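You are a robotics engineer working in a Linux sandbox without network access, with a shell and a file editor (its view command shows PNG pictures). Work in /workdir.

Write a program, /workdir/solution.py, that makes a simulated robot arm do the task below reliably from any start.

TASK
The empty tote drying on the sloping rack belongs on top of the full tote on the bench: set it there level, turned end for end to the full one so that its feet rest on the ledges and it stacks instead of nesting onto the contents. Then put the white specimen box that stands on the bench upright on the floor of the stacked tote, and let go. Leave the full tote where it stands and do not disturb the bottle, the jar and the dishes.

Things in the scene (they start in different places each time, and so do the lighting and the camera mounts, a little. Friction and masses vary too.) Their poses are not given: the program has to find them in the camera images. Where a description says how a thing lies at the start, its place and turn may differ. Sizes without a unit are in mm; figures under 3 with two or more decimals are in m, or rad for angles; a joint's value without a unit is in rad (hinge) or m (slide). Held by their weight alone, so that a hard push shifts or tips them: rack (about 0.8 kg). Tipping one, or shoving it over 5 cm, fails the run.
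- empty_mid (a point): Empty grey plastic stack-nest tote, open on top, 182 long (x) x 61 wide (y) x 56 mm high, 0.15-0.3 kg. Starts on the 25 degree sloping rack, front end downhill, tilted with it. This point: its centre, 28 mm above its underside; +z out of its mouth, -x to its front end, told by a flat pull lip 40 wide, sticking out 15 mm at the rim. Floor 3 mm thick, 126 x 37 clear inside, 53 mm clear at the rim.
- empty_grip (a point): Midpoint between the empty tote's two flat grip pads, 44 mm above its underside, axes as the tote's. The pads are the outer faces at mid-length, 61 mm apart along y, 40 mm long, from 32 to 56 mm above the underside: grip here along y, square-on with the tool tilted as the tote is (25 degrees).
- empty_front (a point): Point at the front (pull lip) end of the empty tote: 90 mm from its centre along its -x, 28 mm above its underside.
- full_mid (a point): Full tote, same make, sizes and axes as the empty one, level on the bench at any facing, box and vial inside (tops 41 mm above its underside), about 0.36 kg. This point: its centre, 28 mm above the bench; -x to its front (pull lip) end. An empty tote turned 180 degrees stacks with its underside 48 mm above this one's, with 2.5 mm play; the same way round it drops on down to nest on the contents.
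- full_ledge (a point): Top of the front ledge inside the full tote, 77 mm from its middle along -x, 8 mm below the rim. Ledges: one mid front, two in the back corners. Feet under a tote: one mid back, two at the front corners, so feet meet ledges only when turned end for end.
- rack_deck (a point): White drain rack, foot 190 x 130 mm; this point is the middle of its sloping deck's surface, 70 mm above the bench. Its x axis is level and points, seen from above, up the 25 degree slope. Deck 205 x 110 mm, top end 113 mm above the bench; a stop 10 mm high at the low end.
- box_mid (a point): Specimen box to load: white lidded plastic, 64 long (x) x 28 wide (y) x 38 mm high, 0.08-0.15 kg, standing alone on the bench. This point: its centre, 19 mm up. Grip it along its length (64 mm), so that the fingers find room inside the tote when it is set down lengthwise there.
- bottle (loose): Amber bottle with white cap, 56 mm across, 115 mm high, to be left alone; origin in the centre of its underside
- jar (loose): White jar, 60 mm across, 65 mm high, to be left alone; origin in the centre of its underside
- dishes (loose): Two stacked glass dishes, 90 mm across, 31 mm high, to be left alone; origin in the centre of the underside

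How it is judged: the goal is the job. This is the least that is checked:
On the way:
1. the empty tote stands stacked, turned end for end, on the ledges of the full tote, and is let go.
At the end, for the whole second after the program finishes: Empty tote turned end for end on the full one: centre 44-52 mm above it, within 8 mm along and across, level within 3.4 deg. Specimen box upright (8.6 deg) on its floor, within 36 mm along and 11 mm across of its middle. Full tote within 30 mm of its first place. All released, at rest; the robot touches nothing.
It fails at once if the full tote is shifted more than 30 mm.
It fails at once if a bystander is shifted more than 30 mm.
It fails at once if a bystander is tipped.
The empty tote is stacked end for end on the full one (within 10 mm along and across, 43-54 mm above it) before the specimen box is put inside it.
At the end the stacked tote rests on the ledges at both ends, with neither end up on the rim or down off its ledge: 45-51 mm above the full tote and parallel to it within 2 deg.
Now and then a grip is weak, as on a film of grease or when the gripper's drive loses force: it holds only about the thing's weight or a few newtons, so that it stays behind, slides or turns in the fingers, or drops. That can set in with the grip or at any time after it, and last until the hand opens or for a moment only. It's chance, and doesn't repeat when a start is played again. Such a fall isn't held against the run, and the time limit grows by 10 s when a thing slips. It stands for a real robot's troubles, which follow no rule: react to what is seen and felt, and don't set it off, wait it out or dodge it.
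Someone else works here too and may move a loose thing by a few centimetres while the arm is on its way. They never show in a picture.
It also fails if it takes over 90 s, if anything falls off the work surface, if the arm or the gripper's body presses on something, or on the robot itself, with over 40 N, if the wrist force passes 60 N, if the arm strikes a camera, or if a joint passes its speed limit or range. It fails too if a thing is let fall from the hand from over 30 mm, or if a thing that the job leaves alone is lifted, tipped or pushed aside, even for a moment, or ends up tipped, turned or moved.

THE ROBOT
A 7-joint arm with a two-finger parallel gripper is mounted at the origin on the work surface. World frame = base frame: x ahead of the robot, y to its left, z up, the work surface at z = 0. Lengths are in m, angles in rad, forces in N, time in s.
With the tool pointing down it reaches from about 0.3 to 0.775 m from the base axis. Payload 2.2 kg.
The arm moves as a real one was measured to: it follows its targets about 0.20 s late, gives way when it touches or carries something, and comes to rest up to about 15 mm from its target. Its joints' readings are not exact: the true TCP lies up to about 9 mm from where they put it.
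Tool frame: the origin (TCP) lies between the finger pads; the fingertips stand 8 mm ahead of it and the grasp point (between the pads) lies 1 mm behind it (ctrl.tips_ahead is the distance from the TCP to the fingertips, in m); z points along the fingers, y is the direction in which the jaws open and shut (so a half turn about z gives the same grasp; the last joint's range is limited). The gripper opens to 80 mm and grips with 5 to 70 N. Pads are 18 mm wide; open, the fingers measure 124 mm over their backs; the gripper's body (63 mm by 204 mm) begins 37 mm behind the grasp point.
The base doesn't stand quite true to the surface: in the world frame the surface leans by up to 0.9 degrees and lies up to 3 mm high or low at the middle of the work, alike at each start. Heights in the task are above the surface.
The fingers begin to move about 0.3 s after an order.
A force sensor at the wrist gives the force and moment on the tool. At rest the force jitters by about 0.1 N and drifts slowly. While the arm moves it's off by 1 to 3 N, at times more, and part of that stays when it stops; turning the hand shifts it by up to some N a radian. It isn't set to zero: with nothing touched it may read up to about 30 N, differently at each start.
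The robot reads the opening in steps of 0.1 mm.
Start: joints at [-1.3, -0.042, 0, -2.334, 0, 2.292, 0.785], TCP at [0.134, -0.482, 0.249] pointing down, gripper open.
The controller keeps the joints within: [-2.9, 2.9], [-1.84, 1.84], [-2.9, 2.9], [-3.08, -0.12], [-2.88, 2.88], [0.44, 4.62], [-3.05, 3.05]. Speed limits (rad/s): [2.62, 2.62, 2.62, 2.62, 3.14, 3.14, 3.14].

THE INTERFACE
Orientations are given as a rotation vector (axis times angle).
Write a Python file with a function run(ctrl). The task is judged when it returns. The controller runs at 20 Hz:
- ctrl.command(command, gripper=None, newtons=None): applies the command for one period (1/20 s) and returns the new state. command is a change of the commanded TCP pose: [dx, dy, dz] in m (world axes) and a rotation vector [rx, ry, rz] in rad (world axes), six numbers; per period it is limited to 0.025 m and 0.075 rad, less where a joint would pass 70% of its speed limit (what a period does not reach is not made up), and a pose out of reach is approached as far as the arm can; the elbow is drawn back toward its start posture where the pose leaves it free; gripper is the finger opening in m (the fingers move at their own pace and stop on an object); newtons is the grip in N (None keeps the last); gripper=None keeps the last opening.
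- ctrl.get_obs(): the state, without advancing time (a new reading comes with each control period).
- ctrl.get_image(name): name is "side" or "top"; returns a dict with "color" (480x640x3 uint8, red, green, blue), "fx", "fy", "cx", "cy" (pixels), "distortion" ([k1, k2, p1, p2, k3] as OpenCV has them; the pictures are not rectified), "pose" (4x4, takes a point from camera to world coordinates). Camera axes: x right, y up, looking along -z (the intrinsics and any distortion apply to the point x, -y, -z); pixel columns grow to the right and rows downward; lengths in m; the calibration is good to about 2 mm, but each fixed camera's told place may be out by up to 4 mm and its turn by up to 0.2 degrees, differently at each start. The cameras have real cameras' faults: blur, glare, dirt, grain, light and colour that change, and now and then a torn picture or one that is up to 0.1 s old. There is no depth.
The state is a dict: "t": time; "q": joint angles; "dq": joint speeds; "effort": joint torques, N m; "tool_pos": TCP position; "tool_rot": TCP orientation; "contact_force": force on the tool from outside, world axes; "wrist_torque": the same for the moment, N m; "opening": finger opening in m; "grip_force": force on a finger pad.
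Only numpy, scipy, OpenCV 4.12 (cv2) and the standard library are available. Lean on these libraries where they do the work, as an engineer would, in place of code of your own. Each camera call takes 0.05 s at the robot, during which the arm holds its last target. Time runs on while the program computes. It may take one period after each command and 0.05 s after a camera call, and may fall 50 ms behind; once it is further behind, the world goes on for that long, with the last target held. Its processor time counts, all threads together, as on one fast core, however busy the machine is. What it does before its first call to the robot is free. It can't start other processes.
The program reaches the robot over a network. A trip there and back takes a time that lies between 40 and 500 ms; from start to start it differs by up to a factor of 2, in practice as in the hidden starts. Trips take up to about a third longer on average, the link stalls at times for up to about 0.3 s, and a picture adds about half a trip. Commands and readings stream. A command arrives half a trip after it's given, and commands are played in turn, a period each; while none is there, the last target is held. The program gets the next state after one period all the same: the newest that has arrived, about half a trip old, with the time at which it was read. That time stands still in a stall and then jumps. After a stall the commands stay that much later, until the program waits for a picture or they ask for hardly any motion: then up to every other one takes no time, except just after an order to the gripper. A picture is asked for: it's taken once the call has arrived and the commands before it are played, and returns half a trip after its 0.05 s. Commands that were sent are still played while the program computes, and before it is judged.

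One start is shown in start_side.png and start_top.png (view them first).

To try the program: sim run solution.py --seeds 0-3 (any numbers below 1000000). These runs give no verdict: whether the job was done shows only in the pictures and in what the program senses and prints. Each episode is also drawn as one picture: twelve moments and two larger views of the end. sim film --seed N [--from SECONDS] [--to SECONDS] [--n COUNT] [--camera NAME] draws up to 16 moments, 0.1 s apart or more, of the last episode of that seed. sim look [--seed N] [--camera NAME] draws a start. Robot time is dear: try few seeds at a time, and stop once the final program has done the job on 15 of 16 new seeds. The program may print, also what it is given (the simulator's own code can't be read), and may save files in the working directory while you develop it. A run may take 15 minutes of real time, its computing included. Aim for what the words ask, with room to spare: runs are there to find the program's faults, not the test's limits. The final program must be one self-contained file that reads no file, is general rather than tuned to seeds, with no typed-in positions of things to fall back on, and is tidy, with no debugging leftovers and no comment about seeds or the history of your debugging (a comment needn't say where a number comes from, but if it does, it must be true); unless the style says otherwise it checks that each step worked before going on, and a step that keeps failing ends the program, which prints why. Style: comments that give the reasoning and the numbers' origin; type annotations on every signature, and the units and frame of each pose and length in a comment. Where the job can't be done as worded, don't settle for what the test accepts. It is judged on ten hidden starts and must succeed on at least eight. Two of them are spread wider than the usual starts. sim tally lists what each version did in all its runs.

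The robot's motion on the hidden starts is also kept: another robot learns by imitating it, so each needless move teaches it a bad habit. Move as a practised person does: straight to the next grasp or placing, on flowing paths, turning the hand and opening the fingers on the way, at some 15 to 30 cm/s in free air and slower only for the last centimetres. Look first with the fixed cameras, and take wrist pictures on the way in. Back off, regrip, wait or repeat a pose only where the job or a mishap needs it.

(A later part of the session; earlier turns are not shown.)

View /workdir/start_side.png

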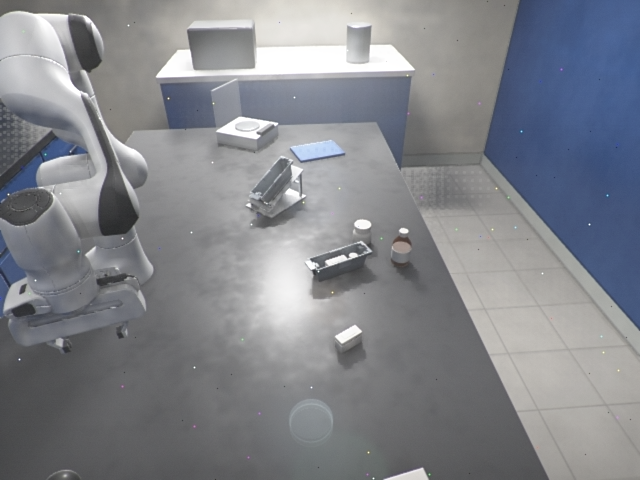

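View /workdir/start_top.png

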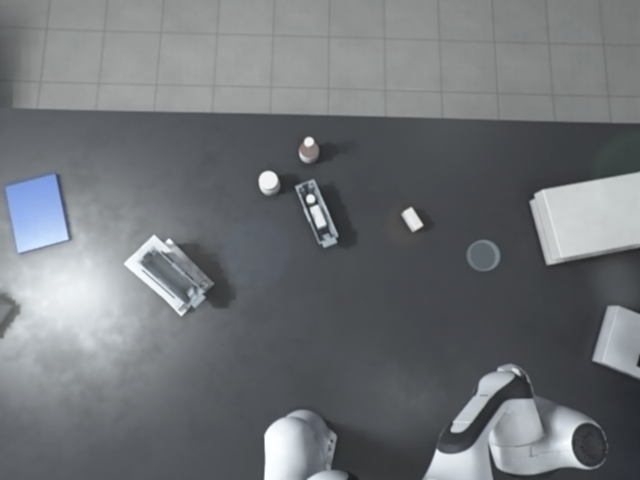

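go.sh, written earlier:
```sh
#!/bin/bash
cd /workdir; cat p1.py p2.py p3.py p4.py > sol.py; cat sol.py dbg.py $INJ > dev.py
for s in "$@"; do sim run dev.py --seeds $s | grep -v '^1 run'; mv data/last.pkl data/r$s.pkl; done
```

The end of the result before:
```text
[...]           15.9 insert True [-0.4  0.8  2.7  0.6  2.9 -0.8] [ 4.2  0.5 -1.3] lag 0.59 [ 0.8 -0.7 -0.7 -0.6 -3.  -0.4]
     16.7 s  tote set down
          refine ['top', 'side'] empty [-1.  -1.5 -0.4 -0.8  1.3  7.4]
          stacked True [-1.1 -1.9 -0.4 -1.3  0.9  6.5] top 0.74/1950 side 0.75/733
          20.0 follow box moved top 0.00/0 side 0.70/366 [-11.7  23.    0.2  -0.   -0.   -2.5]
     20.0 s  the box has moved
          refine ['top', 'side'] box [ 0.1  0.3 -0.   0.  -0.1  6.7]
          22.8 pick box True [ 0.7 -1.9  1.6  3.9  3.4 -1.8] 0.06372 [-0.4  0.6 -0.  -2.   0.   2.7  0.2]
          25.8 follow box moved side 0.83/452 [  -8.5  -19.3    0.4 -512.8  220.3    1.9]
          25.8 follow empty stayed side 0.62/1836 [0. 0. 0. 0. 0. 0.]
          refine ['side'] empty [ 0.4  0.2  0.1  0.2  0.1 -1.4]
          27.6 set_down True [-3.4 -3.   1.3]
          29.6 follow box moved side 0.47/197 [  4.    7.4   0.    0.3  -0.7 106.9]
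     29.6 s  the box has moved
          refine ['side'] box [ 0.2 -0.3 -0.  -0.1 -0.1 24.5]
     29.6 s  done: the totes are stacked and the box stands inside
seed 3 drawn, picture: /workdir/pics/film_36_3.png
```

```bash
cd /workdir; cat p1.py p2.py
```

```bash
cd /workdir; cat p3.py; cat go.sh dbg.py replay.py show.py
```

```bash
cd /workdir; cat p4.py; ls pics | tail; sim tally
```

```text
"""Stack the empty tote end for end on the full one, then load the specimen box into it.

The totes have 2.5 mm of play and a pixel covers nearly 3 mm, so poses are found by drawing a model of each
thing and shifting it until it matches the picture.  One Kalman filter holds the things and both cameras:
the held tote and the full one are then measured against each other, and the cameras' errors largely cancel.

Conventions: lengths in m, angles in rad, forces in N, times in s, in the world (base) frame, unless a comment
says otherwise.  A pose is a 4x4 matrix from a thing's own frame to the world.  A thing's own frame has the
task's axes and its origin in the middle of its underside.  A twist is a shift (m) and a rotation vector (rad)
about the thing's origin, both in world axes.
"""
from __future__ import annotations

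from copy import copy
from itertools import product
from typing import Any, Callable, NamedTuple, Sequence

import cv2
import numpy as np
from scipy.linalg import block_diag
from scipy.ndimage import maximum_filter1d, uniform_filter1d
from scipy.spatial import ConvexHull

Array = np.ndarray
Span = Sequence[float]  # (from, to)
cv2.setNumThreads(1)  # all threads count against the clock


class Failure(Exception):
    """A step keeps failing: the program ends and prints why."""


# ---------------------------------------------------------------- geometry


def pose(shift: Sequence[float] = (0, 0, 0), turn: Sequence[float] = (0, 0, 0)) -> Array:
    """Pose from a position (m) and a rotation vector (rad), both in the parent frame."""
    out = np.eye(4)
    out[:3, :3] = cv2.Rodrigues(np.array(turn, float))[0]
    out[:3, 3] = shift
    return out


def apply(frame: Array, points: Array) -> Array:
    """Take points from a pose's own frame to its parent frame (unit: that of the pose)."""
    return points @ frame[:3, :3].T + frame[:3, 3]


def nudge(frame: Array, twist: Array) -> Array:
    """A world pose moved by a twist."""
    out = pose(frame[:3, 3] + twist[:3], twist[3:])
    out[:3, :3] = out[:3, :3] @ frame[:3, :3]
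    return out


def between(start: Array, end: Array) -> Array:
    """The twist that takes one world pose to another."""
    turn = end[:3, :3] @ start[:3, :3].T
    axis = (turn - turn.T)[(2, 0, 1), (1, 2, 0)] / 2  # unlike cv2.Rodrigues, this keeps the tiniest turns
    angle = np.arctan2(np.linalg.norm(axis), (np.trace(turn) - 1) / 2)
    return np.r_[end[:3, 3] - start[:3, 3], axis / max(np.sinc(angle / np.pi), 1e-9)]


def spread(sigma: Sequence[float], frame: Array) -> Array:
    """Covariance of a twist whose six standard deviations (m, rad) lie along the axes of a world pose."""
    axes = block_diag(frame[:3, :3], frame[:3, :3])
    return axes @ np.diag(np.square(sigma)) @ axes.T


# The bench's surface as a world pose, and what must be added to the joint readings (rad).  Both came out of one
# least-squares fit to pictures of things at rest in 24 starts and of the held tote in some 60 arm poses.
BENCH = pose((0, 0, 0.0003), (0.0069, 0.0027, 0))
JOINT_OFFSETS = np.array([0.0017, 0.0057, 0.0002, 0.0001, 0.0201, -0.0163, -0.0219])
# The Franka arm's modified Denavit-Hartenberg table: a (m), d (m), sine of alpha.
DH = ((0, .333, 0), (0, 0, -1), (0, .316, 1), (.0825, 0, 1), (-.0825, .384, -1), (0, 0, 1), (.088, 0, 1))
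TOOL = pose((0, 0, 0.2112), (0, 0, -np.pi / 4))  # TCP in the last link's frame; reproduces the reported tool pose
DOWN = pose(turn=(np.pi, 0, 0))  # turns a frame with z up into a tool frame pointing down
END_FOR_END = pose(turn=(0, 0, np.pi))


def on_bench(x: float, y: float, yaw: float = 0.0) -> Array:
    """World pose of a thing standing at x, y (m) on the bench, turned by yaw (rad)."""
    return BENCH @ pose((x, y, 0), (0, 0, yaw))


def links(q: Array) -> Array:
    """World poses of the seven links and the TCP at joint angles q (rad)."""
    frames = [np.eye(4)]
    for (a, d, sa), c, s in zip(DH, np.cos(q), np.sin(q)):
        ca = 1 - abs(sa)
        frames.append(frames[-1] @ [[c, -s, 0, a], [s * ca, c * ca, -sa, -sa * d], [s * sa, c * sa, ca, ca * d],
                                    [0, 0, 0, 1]])
    return np.array(frames[1:] + [frames[-1] @ TOOL])


def jacobian(frames: Array) -> Array:
    """6x7 matrix from joint motion (rad) to the TCP's twist, at the given link poses."""
    axes = frames[:7, :3, 2]
    return np.vstack([np.cross(axes, frames[7, :3, 3] - frames[:7, :3, 3]).T, axes.T])


# ---------------------------------------------------------------- models (typed in mm, own frame)


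def block(x: Span, y: Span, z: Span, x_top: Span = (), y_top: Span = ()) -> Array:
    """Corners (mm) of a block, which may taper to another x and y extent at its second z."""
    return np.array([*product(x, y, z[:1]), *product(x_top or x, y_top or y, z[1:])], float)


def drum(radius: float, z: Span, x: float = 0.0, top_radius: float = 0.0) -> Array:
    """Corners (mm) of a twelve-sided stand-in for an upright cylinder or cone, centred at x."""
    angles = np.arange(12) * np.pi / 6
    return np.array([(x + r * np.cos(a), r * np.sin(a), h)
                     for r, h in zip((radius, top_radius or radius), z) for a in angles])


class Shape:
    """A union of convex parts, each given as (rough brightness 0..1, corners in mm) and kept in m, own frame."""

    def __init__(self, *parts: tuple[float, Array]) -> None:
        faces, planes, tones, patches, patch_ids = [], [], [], [], {}
        for tone, corners in parts:
            corners = corners / 1000
            equations = ConvexHull(corners).equations
            for plane in equations[np.unique(equations.round(6) + 0.0, axis=0, return_index=True)[1]]:
                face = corners[np.abs(corners @ plane[:3] + plane[3]) < 1e-7]
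                rays = face - face.mean(0)
                faces.append(face[np.argsort(np.arctan2(np.cross(rays[0], rays) @ plane[:3], rays @ rays[0]))])
                planes.append(plane)
                tones.append(tone)
                # Faces in about one plane (to 5 mm) catch the same light: they form one patch of one brightness.
                key = (tone, *np.round(plane[:3] * 4), round(plane[3] / 0.005))
                patches.append(patch_ids.setdefault(key, len(patch_ids)))
        size = max(map(len, faces)) + 1
        self.faces = np.array([np.vstack([face] + [face[:1]] * (size - len(face))) for face in faces])  # closed loops
        self.planes, self.tones, self.patches = np.array(planes), np.array(tones), np.array(patches)
        self.corners = np.vstack([corners for _, corners in parts]) / 1000
        self.bounds = block(*zip(self.corners.min(0), self.corners.max(0)))
        self.centre = self.bounds.mean(0)
        along = np.linspace(0, 1, 17)[:, None, None, None]
        points = (self.faces[:, 1:] * along + self.faces[:, :-1] * (1 - along)).reshape(-1, 3)
        self.outline = points[np.unique(np.round(points / 0.004), axis=0, return_index=True)[1]]  # for clearances


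def tote_parts() -> list[tuple[float, Array]]:
    """The tote (mm): the task's sizes where it gives them, the rest fitted to pictures of it."""
    halves = [block((-80.1, 66.2), (18.1, 20.8), (0, 48), (-89.6, 75.6), (24.9, 28.3)),  # side wall
              block((-89.6, 89.6), (24.9, 28.3), (48, 56), (-91.2, 91.2), (26, 29.6)),  # side rim
              block((-20, 20), (23, 30.5), (32, 56)),  # grip pad
              block((-80.1, -76.3), (13.5, 20.8), (0, 48), (-89.6, -85.8), (6.5, 28.3)),  # front foot: end,
              block((-80.1, -63), (13.5, 16.5), (0, 48), (-89.6, -71.9), (6.5, 9.5)),  # inner side
              block((-80.1, -63), (13.5, 20.8), (0, 3)),  # and sole
              block((63, 66.2), (2.6, 20.8), (0, 48), (71.9, 75.6), (9, 28.3)),  # back wall
              block((63, 80.1), (2.6, 4.6), (0, 48), (71.9, 89.6), (9, 11)),  # side of the back foot
              block((71.9, 89.6), (11, 28.3), (45, 48)),  # back ledge
              block((82, 87.4), (10.3, 26), (48, 56))]  # its stop
    end_rim = block((85.8, 89.6), (-28.3, 28.3), (48, 56), (87.4, 91.2), (-29.6, 29.6))
    middle = [block((-66.2, 66.2), (-20.8, 20.8), (0, 3)),  # floor
              block((-106, -91.2), (-20, 20), (52.7, 56)),  # pull lip
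              block((-66.2, -63), (-13.5, 13.5), (0, 48), (-75.6, -71.9), (-6.5, 6.5)),  # front wall
              block((-89.6, -71.9), (-6.5, 6.5), (45, 48)),  # front ledge
              block((-87.4, -82), (-7.3, 7.3), (48, 56)),  # its stop
              block((76.3, 80.1), (-4.6, 4.6), (0, 48), (85.8, 89.6), (-11, 11)),  # end of the back foot
              end_rim, end_rim * (-1, 1, 1)]
    return [(0.55, part) for part in halves + [half * (1, -1, 1) for half in halves] + middle]


SLOPE = (0, -np.radians(25), 0)  # the deck's turn in the rack's frame
TOTE_ON_RACK = pose((0, 0, 0.0702), SLOPE)  # rack frame; measured, with the tote against the stop
DECK_PARTS = [(1.0, block((-102.5, 102.5), (-55, 55), (-5, 0))), (0.9, block((-87, -81), (-55, 55), (0, 10))),
              *[(0.5, block((-60, 60), (y - 2, y + 2), (0, 0.1))) for y in range(-36, 37, 12)]]  # deck, stop, slots
RACK_PARTS = [(0.7, block((-95, 95), (-65, 65), (0, 5))),
              *[(tone, apply(pose((0, 0, 70), SLOPE), part)) for tone, part in DECK_PARTS]]
LOADED_RACK = Shape(*RACK_PARTS, *[(tone, apply(TOTE_ON_RACK, part / 1000) * 1000) for tone, part in tote_parts()])
SHAPES = {"rack": Shape(*RACK_PARTS),
          "empty": Shape(*tote_parts()),
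          "full": Shape(*tote_parts(), (1.0, block((-44, 20), (-14, 14), (3, 41))), (1.0, drum(13.6, (3, 41), 45))),
          "box": Shape((0.9, block((-31.3, 31.3), (-13.3, 13.3), (0, 32))), (1.0, block((-32, 32), (-14, 14), (32, 38)))),
          "jar": Shape((0.9, drum(30, (0, 50))), (1.0, drum(27, (50, 65)))),
          "bottle": Shape((0.7, drum(28, (0, 75))), (0.45, drum(28, (75, 97), 0, 13)), (1.0, drum(14, (97, 115)))),
          "dishes": Shape((0.6, drum(46, (0, 30))), (0.45, drum(40, (30, 31))))}
BYSTANDERS = ("jar", "bottle", "dishes")
# Generous outlines of the arm's links (index, shape in that link's frame), to leave out what the arm hides.
ARM_SHAPES = [(2, Shape((1.0, drum(75, (-320, 60))))),
              (3, Shape((1.0, np.vstack([drum(70, (-70, 120)), drum(60, (-60, 60), -82) + (0, 100, 0)])))),
              (4, Shape((1.0, drum(66, (-300, -170))),
                        (1.0, np.vstack([drum(54, (30, 128))[:, (0, 2, 1)],
                                         block((-35, 35), (20, 95), (-190, -170))])))),
              (5, Shape((1.0, np.vstack([drum(54, (-40, 58)), drum(43, (-45, 45), 88)])))),
              (6, Shape((1.0, drum(48, (-88, 107))))),
              (7, Shape((1.0, block((-30, 30), (-103, 103), (-104, -37), (-20, 20))),
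                        (1.0, block((-33, 33), (-104, 108), (-135, -100)))))]
FINGER = Shape((1.0, block((-11, 11), (9, 27), (-38, 9), (-10, 10), (0, 14))))  # tool frame, jaws shut

Body = tuple[Shape, Array]  # a shape and its world pose
Window = tuple[int, int, int, int]  # left, top, width, height (pixels)


# ---------------------------------------------------------------- pictures


def blur(image: Array, sigma: float) -> Array:
    """Gaussian blur, sigma in pixels."""
    return cv2.GaussianBlur(image, (2 * int(2.5 * sigma + 0.5) + 1,) * 2, sigma)


def shrink(image: Array, window: Window) -> Array:
    """Average a supersampled drawing down to the pixels of its window."""
    return cv2.resize(image.astype(np.float32), window[2:], interpolation=cv2.INTER_AREA)


def integers_between(low: Array, high: Array, size: int) -> tuple[Array, Array]:
    """All pairs (i, n) with low[i] <= n < high[i] and 0 <= n < size."""
    low, high = (np.clip(np.ceil(end), 0, size).astype(int) for end in (low, high))
    counts = np.maximum(high - low, 0)
    index = np.repeat(np.arange(len(counts)), counts)
    return index, np.arange(len(index)) + (low - np.cumsum(counts) + counts)[index]


def features(grey: Array, floor: float) -> Array:
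    """Edge direction (two channels) and local lightness, freed of contrast above floor (grey levels)."""
    gy, gx = np.gradient(blur(grey, 0.7))
    energy = gx * gx + gy * gy + floor ** 2
    band = blur(grey, 0.8) - blur(grey, 3)
    return np.dstack([blur((gx * gx - gy * gy) / energy, 0.8), blur(2 * gx * gy / energy, 0.8),
                      0.5 * band / np.sqrt(blur(band * band, 2.5) + floor ** 2)])


class Match(NamedTuple):
    """What one picture says about one pose."""
    information: Array  # 6x6, on the twist
    pull: Array  # information times the twist toward a better fit
    score: float  # share of the picture's fine detail that the model explains
    pixels: int  # how many were compared


class View:
    """One rectified picture, with the camera's world pose (x right, y down, z ahead) and the arm as it stood."""

    def __init__(self, name: str, image: dict[str, Any], arm: list[Body]) -> None:
        self.name, self.arm = name, arm
        self.lens = np.array([[image["fx"], 0, image["cx"]], [0, image["fy"], image["cy"]], [0, 0, 1]])
        self.pose = image["pose"] @ DOWN
        self.softness = {"top": 0.8, "side": 0.4}[name]  # the camera's own blur, pixels
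        grey = image["color"].mean(2, dtype=np.float32)
        # Partly undo the gamma curve: it makes blurred bright things look larger than they are.
        grey = 255 * (grey / 255) ** 1.5
        maps = cv2.initUndistortRectifyMap(self.lens, np.array(image["distortion"]), None, self.lens,
                                           grey.shape[::-1], cv2.CV_32FC1)
        self.grey = cv2.remap(grey, *maps, cv2.INTER_CUBIC)

    def project(self, points: Array) -> Array:
        """Pixels at which world points (m) appear."""
        rays = apply(np.linalg.inv(self.pose), points) @ self.lens.T
        return rays[..., :2] / rays[..., 2:]

    def on_level(self, pixel: Array, point: Array) -> Array:
        """The world point (m) seen at a pixel that lies as high above the bench as the given world point."""
        ray = self.pose[:3, :3] @ np.linalg.solve(self.lens, [*pixel, 1])
        return self.pose[:3, 3] + ray * (BENCH[:3, 2] @ (point - self.pose[:3, 3])) / (BENCH[:3, 2] @ ray)

    def window(self, points: Array, margin: int) -> Window:
        """The part of the picture round some world points (m), with a margin in pixels."""
        pixels, size = self.project(points), np.array(self.grey.shape[::-1])
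        low = np.clip(np.floor(pixels.min(0)) - margin, 0, size - 8).astype(int)
        high = np.clip(np.ceil(pixels.max(0)) + margin, low + 8, size).astype(int)
        return (*low, *(high - low))

    def cut(self, window: Window) -> Array:
        """The grey levels in a window."""
        left, top, width, height = window
        return self.grey[top:top + height, left:left + width]

    def draw(self, bodies: Sequence[Body], window: Window, fine: int) -> tuple[Array, Array, Array, Array]:
        """Draw bodies at fine samples a pixel.  Returns patch number (0: background) and inverse depth (1/m) for
< truncated lines 276-393 >
.../ own.ravel()[at, None]
        lever = apply(self.pose, rays * depth) - frame[:3, 3]
        change = 0
        for axis, slope in enumerate((gx, gy)):
            flow = self.lens[axis, axis] / depth * (self.pose[:3, axis] - rays[:, axis, None] * self.pose[:3, 2])
            change = change - steps(slope.ravel())[:, None] * np.tile(np.c_[flow, np.cross(lever, flow)], (2, 1))
        change -= basis @ np.linalg.solve(normal, weighted @ change)
        weighted = change.T * weights / (noise ** 2 * 4 * np.pi * softness ** 2)  # blurred pixels share their noise
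        information = weighted @ change

        # However sharp the picture, glare and model faults leave about a quarter pixel and 6 mrad of doubt in the
        # picture's plane, and 20 mm and 25 mrad out of it.
        quarter = 0.25 * depth.mean() / self.lens[0, 0]
        doubt = spread((quarter, quarter, 0.02, 0.025, 0.025, 0.006), self.facing(frame[:3, 3]))
        discount = np.linalg.inv(np.eye(6) + information @ doubt)
        # Score on fine detail only, which the shading taken from the picture can't supply.
        seen, drawn = (steps((image - blur(image, 1.5)).ravel()) for image in (blur(grey, sigma), drawing))
        score = max(seen @ drawn, 0) ** 2 / ((seen @ seen + 1) * (drawn @ drawn + 1))
        return Match(discount @ information, discount @ weighted @ residual, float(score), len(at))

    def facing(self, point: Array) -> Array:
        """The camera's world pose, turned to look straight at a world point (m)."""
        ray = point - self.pose[:3, 3]
        return nudge(self.pose, np.r_[0, 0, 0, np.cross(self.pose[:3, 2], ray / np.linalg.norm(ray))])


class Fit(NamedTuple):
    """A pose fitted to pictures."""
    score: float  # averaged over the compared pixels
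    pixels: int
    frame: Array  # world pose


def fit(views: Sequence[View], body: Body, others: Sequence[Body], doubt: Array,
        sigmas: Sequence[float] = (2, 2, 1.4, 1.4, 0.8, 0.8)) -> Fit:
    """Gauss-Newton fit from coarse to fine blur (pixels), held to its start by the twist covariance doubt."""
    shape, frame = body
    prior = np.linalg.inv(doubt)
    for sigma in sigmas:
        matches = [view.match((shape, frame), others, sigma) for view in views]
        frame = nudge(frame, np.linalg.solve(prior + sum(m.information for m in matches),
                                             sum(m.pull for m in matches) - prior @ between(body[1], frame)))
    pixels = sum(m.pixels for m in matches)
    return Fit(sum(m.score * m.pixels for m in matches) / max(pixels, 1), pixels, frame)


def best_of(fits: Sequence[Fit]) -> Fit:
    """The fit with the highest score; one that rests on far fewer pixels than another counts for less."""
    enough = 0.6 * max(item.pixels for item in fits) + 1
    return max(fits, key=lambda item: item.score * min(item.pixels / enough, 1))


# ---------------------------------------------------------------- what is where

# Covariances of a twist, from standard deviations in m and rad.
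STANDING = spread((0.02, 0.02, 0.0003, 0.001, 0.001, 0.15), BENCH)  # level, place and facing open
ON_DECK = spread((0.02, 0.02, 0.0007, 0.012, 0.012, 0.1), BENCH)  # against the rack's stop, which fixes its height
ANYHOW = spread((0.02, 0.02, 0.01, 0.15, 0.15, 0.15), BENCH)
UNMOVED = spread((0.0015,) * 3 + (0.012,) * 3, BENCH)  # how far a thing that stayed may seem to have moved
CAMERA_DOUBT = spread((0.002,) * 3 + (0.0015,) * 3, BENCH)  # about half the 4 mm and 0.2 degrees the task allows
# True fits of the totes and the box scored 0.4 to 0.95 in the start pictures, fits that missed mostly under 0.35.
GOOD_SCORE = 0.35
CLEARLY_BETTER = 0.1  # gain in score that it takes to believe a change: a free fit always gains a little
CIRCLE = np.radians(range(0, 360, 10))


def distance(one: Array, other: Array) -> float:
    """How far two world poses differ (m), counting a turn by what it moves at 60 mm."""
    return float(np.linalg.norm(between(one, other) * (1, 1, 1, 0.06, 0.06, 0.06)))


class Scene:
    """World poses of the cameras and the things, with one covariance over all their twists."""

    NAMES = ("top", "side", *SHAPES)

    def __init__(self) -> None:
        self.poses: dict[str, Array] = {}
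        self.covariance = np.eye(6 * len(self.NAMES))
        self.freedom: dict[str, Array] = {}  # twist covariance of the ways in which each may be found moved

    def slot(self, name: str) -> slice:
        """Where a twist lies in the covariance."""
        return slice(6 * self.NAMES.index(name), 6 * self.NAMES.index(name) + 6)

    def shift(self, name: str, frame: Array, keep: Array, noise: Array) -> None:
        """Give a new world pose, whose error is the 6x6 matrix keep times the old one's, plus noise (covariance)."""
        slot = self.slot(name)
        self.poses[name] = frame
        self.covariance[slot] = keep @ self.covariance[slot]
        self.covariance[:, slot] = self.covariance[:, slot] @ keep.T
        self.covariance[slot, slot] += noise

    def put(self, name: str, frame: Array, doubt: Array) -> None:
        """Start afresh from a world pose with the given twist covariance."""
        self.shift(name, frame, np.zeros((6, 6)), doubt)
        self.freedom[name] = doubt

    def body(self, name: str) -> Body:
        """A thing's shape and world pose."""
        return SHAPES[name], self.poses[name]

    def bodies(self, *but: str) -> list[Body]:
        """The things found so far, but for the named ones."""
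        return [self.body(name) for name in self.poses if name in SHAPES and name not in but]

    def around(self, name: str) -> list[Body]:
        """What to draw round a thing: the others, but not the dishes, which are glass."""
        return self.bodies(name, "dishes")

    def adopt(self, view: View) -> View:
        """Give a picture the best known pose of its camera."""
        if view.name not in self.poses:
            self.put(view.name, view.pose, CAMERA_DOUBT)
        view.pose = self.poses[view.name]
        return view

    def showing(self, views: Sequence[View], name: str) -> list[View]:
        """The pictures in which a useful part of a thing should be in sight, best first."""
        shares = [(view.visible(self.body(name), self.around(name)), view) for view in views]
        return [view for share, view in sorted(shares, key=lambda item: -item[0]) if share > 0.12]

    def refine(self, views: Sequence[View], names: Sequence[str], sigmas: Sequence[float] = (1.4, 0.8, 0.8)) -> None:
        """Kalman update of all poses from the named things' looks, iterated from coarse to fine blur (pixels)."""
        start, prior = dict(self.poses), np.linalg.inv(self.covariance)
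        total = np.zeros(len(prior))
        for sigma in sigmas:
            information, pull = prior.copy(), -prior @ total
            for view, name in product(views, names):
                match = view.match(self.body(name), self.around(name), sigma)
                if sigma < 1 and match.score < 0.7 * GOOD_SCORE:  # hidden, washed out or torn
                    continue
                link = np.zeros((6, len(prior)))  # a camera's twist moves the thing the other way in its picture
                link[:, self.slot(name)] = np.eye(6)
                link[:, self.slot(view.name)] = -np.eye(6)
                link[:3, self.slot(view.name)][:, 3:] = np.cross(np.eye(3), (self.poses[name] - view.pose)[:3, 3])
                information += link.T @ match.information @ link
                pull += link.T @ match.pull
            total += np.linalg.solve(information, pull)
            self.poses = {name: nudge(frame, total[self.slot(name)]) for name, frame in start.items()}
            for view in views:
                self.adopt(view)
        self.covariance = np.linalg.inv(information)

    def apart(self, frame: Array, names: Sequence[str]) -> bool:
        """Whether a world pose lies beside the named things, its origin 25 mm clear of their outlines from above."""
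        return all(np.linalg.norm((apply(self.poses[name], SHAPES[name].outline) - frame[:3, 3])[:, :2], axis=1).min()
                   > 0.025 for name in names if name in self.poses)

    def hunt(self, top: View, shape: Shape, lies: Sequence[Array], avoid: Sequence[str]) -> list[Fit]:
        """Search the whole reach of the arm in a top picture, but not at the things to avoid; best fit first.
        lies: the ways the shape may rest, as poses in the bench's frame."""
        found = []
        for y in (-0.4, 0.0, 0.4):  # in tiles, since the perspective changes across the picture
            found += top.search(shape, [on_bench(0.58, y) @ lie for lie in lies], 0.25, 2)
        starts: list[tuple[float, Array]] = []
        for likeness, frame in sorted(found, key=lambda item: -item[0]):
            if len(starts) == 4 or starts and likeness < 0.75 * starts[0][0]:
                break
            if all(distance(frame, other) > 0.025 for _, other in starts) and self.apart(frame, avoid):
                starts.append((likeness, frame))
        fits = [(likeness, fit([top], (shape, frame), [], STANDING)) for likeness, frame in starts]
        return [item for _, item in sorted(fits, key=lambda pair: -pair[0] - pair[1].score)]

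    def survey(self, top: View, side: View) -> bool:
        """Find everything at the start; returns whether the rack, the totes and the box were all found."""
        for name, shape, yaws in (("rack", LOADED_RACK, CIRCLE), ("full", SHAPES["full"], CIRCLE),
                                  ("box", SHAPES["box"], CIRCLE[:18:2]), *((n, SHAPES[n], [0]) for n in BYSTANDERS)):
            fits = self.hunt(top, shape, [pose(turn=(0, 0, yaw)) for yaw in yaws], list(SHAPES))
            if fits and fits[0].score > 0.3 * GOOD_SCORE:  # a low bar: it is known to be there, if washed out by glare
                self.put(name, fits[0].frame, STANDING)
            elif name not in BYSTANDERS:
                return False
            if name == "rack":  # the tote may sit up to some 15 mm to either side on the deck
                starts = [self.poses["rack"] @ pose((0, y, 0)) @ TOTE_ON_RACK for y in (-0.01, 0, 0.01)]
                fits = [fit([top], (SHAPES["empty"], start), self.bodies(), ON_DECK) for start in starts]
                self.put("empty", best_of(fits).frame, ON_DECK)
        self.refine([top, side], ["empty", "full", "box"], (2, 2, 1.4, 1.4, 0.8, 0.8, 0.8))
        self.put("rack", fit([top], self.body("rack"), self.around("rack"), STANDING).frame, STANDING)
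        return all(side.match(self.body(name), self.around(name), 0.8).score > GOOD_SCORE for name in ("empty", "full"))

    def decide(self, views: Sequence[View], name: str, doubt: Array, starts: Callable[[], Sequence[Array]]) -> str:
        """Weigh 'it stayed' against fits from other world poses; returns 'stayed', 'moved' or '' for not seen."""
        (shape, frame), others = self.body(name), self.around(name)
        stayed = fit(views, (shape, frame), others, UNMOVED, (1.4, 0.8, 0.8))
        if stayed.score < 0.6 or name == "box":  # a box that has shifted lengthwise still fits well
            best = best_of([stayed] + [fit(views, (shape, start), others, doubt) for start in starts()])
            needed = stayed.score + CLEARLY_BETTER * min(1, 2 * (1 - stayed.score))  # there is less to gain near 1
            if best.score > max(needed, GOOD_SCORE) and distance(best.frame, frame) > 0.004:
                self.shift(name, best.frame, np.eye(6), doubt)
                return "moved"
        return "stayed" if stayed.score > 0.7 * GOOD_SCORE else ""

    def follow(self, views: Sequence[View], name: str) -> str:
        """Look for a resting thing where it was and 70 mm round, in case someone moved it; answers as decide does."""
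        def starts() -> list[Array]:
            turned = [nudge(frame, np.r_[0, 0, 0, 0, 0, yaw]) for yaw in (0, -0.2, 0.2, -0.4, 0.4)]
            beside = [other for other in SHAPES if other != name and self.apart(frame, [other])]
            found = views[0].search(SHAPES[name], turned, 0.07, 2)
            return [start for _, start in found if self.apart(start, beside)][:3]

        views, frame = self.showing(views, name), self.poses[name]
        return self.decide(views, name, self.freedom[name], starts) if views else ""

    def follow_held(self, views: Sequence[View], name: str, tool: Array) -> str:
        """See if a held thing slid or turned between the pads of the TCP (world pose); answers as decide does."""
        def starts() -> list[Array]:
            # It can sink 20 mm before it falls, and turn about 0.6 rad before it meets the gripper's body.
            frames = [tool @ pose((0, 0, sunk), (0, turn, 0)) @ np.linalg.inv(tool) @ self.poses[name]
                      for sunk in (0, 0.008, 0.016) for turn in np.linspace(-0.6, 0.6, 9)]
            return sorted(frames, key=lambda at: -views[0].match((SHAPES[name], at), self.around(name), 2).score)[:3]

        views = self.showing(views, name)
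        slack = spread((0.005, 0.0005, 0.008, 0.004, 0.15, 0.004), tool)  # the pads fix y and the turns about x and z
        return self.decide(views, name, slack, starts) if views else ""

    def recover(self, top: View, side: View, name: str, likely: Sequence[Array], avoid: Sequence[str]) -> bool:
        """Find a thing that fell, however it lies and on whatever, but not at the things to avoid.
        likely: world poses worth a special look.  Returns whether it was found."""
        shape, others = SHAPES[name], self.around(name)
        rolls = {"box": [(0, 0, 0), (np.pi / 2, 0, 0), (0, np.pi / 2, 0)],
                 "empty": [(0, 0, 0), (np.pi / 2, 0, 0), (-np.pi / 2, 0, 0), (np.pi, 0, 0)]}[name]
        lies = [pose(turn=(0, 0, yaw)) @ pose(turn=roll) for roll in rolls for yaw in CIRCLE[:18 if name == "box" else 36]]
        lies = [pose((0, 0, -apply(lie, shape.corners)[:, 2].min())) @ lie for lie in lies]
        starts = [start for frame in likely for _, start in top.search(shape, [frame], 0.04, 1)]
        for found in self.hunt(top, shape, lies, avoid)[:3]:
            # The top camera can't tell how high it lies: slide it along that camera's ray until the side view agrees.
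            ray = (top.pose - found.frame)[:3, 3] / top.pose[2, 3]
            raised = [pose(ray * height) @ found.frame @ pose(turn=(0, tilt, 0))
                      for height in np.arange(0, 0.11, 0.012) for tilt in (0, -0.3, 0.3)]
            starts += [found.frame, max(raised, key=lambda at: side.match((shape, at), others, 2).score)]
        best = best_of([fit([top, side], (shape, start), others, ANYHOW, (2, 2, 2, 1.4, 1.4, 1.4, 0.8, 0.8))
                        for start in starts or likely])
        if best.score > GOOD_SCORE:
            self.put(name, best.frame, ANYHOW)
            self.refine([top, side], [name])
            self.freedom[name] = STANDING
        return best.score > GOOD_SCORE
```

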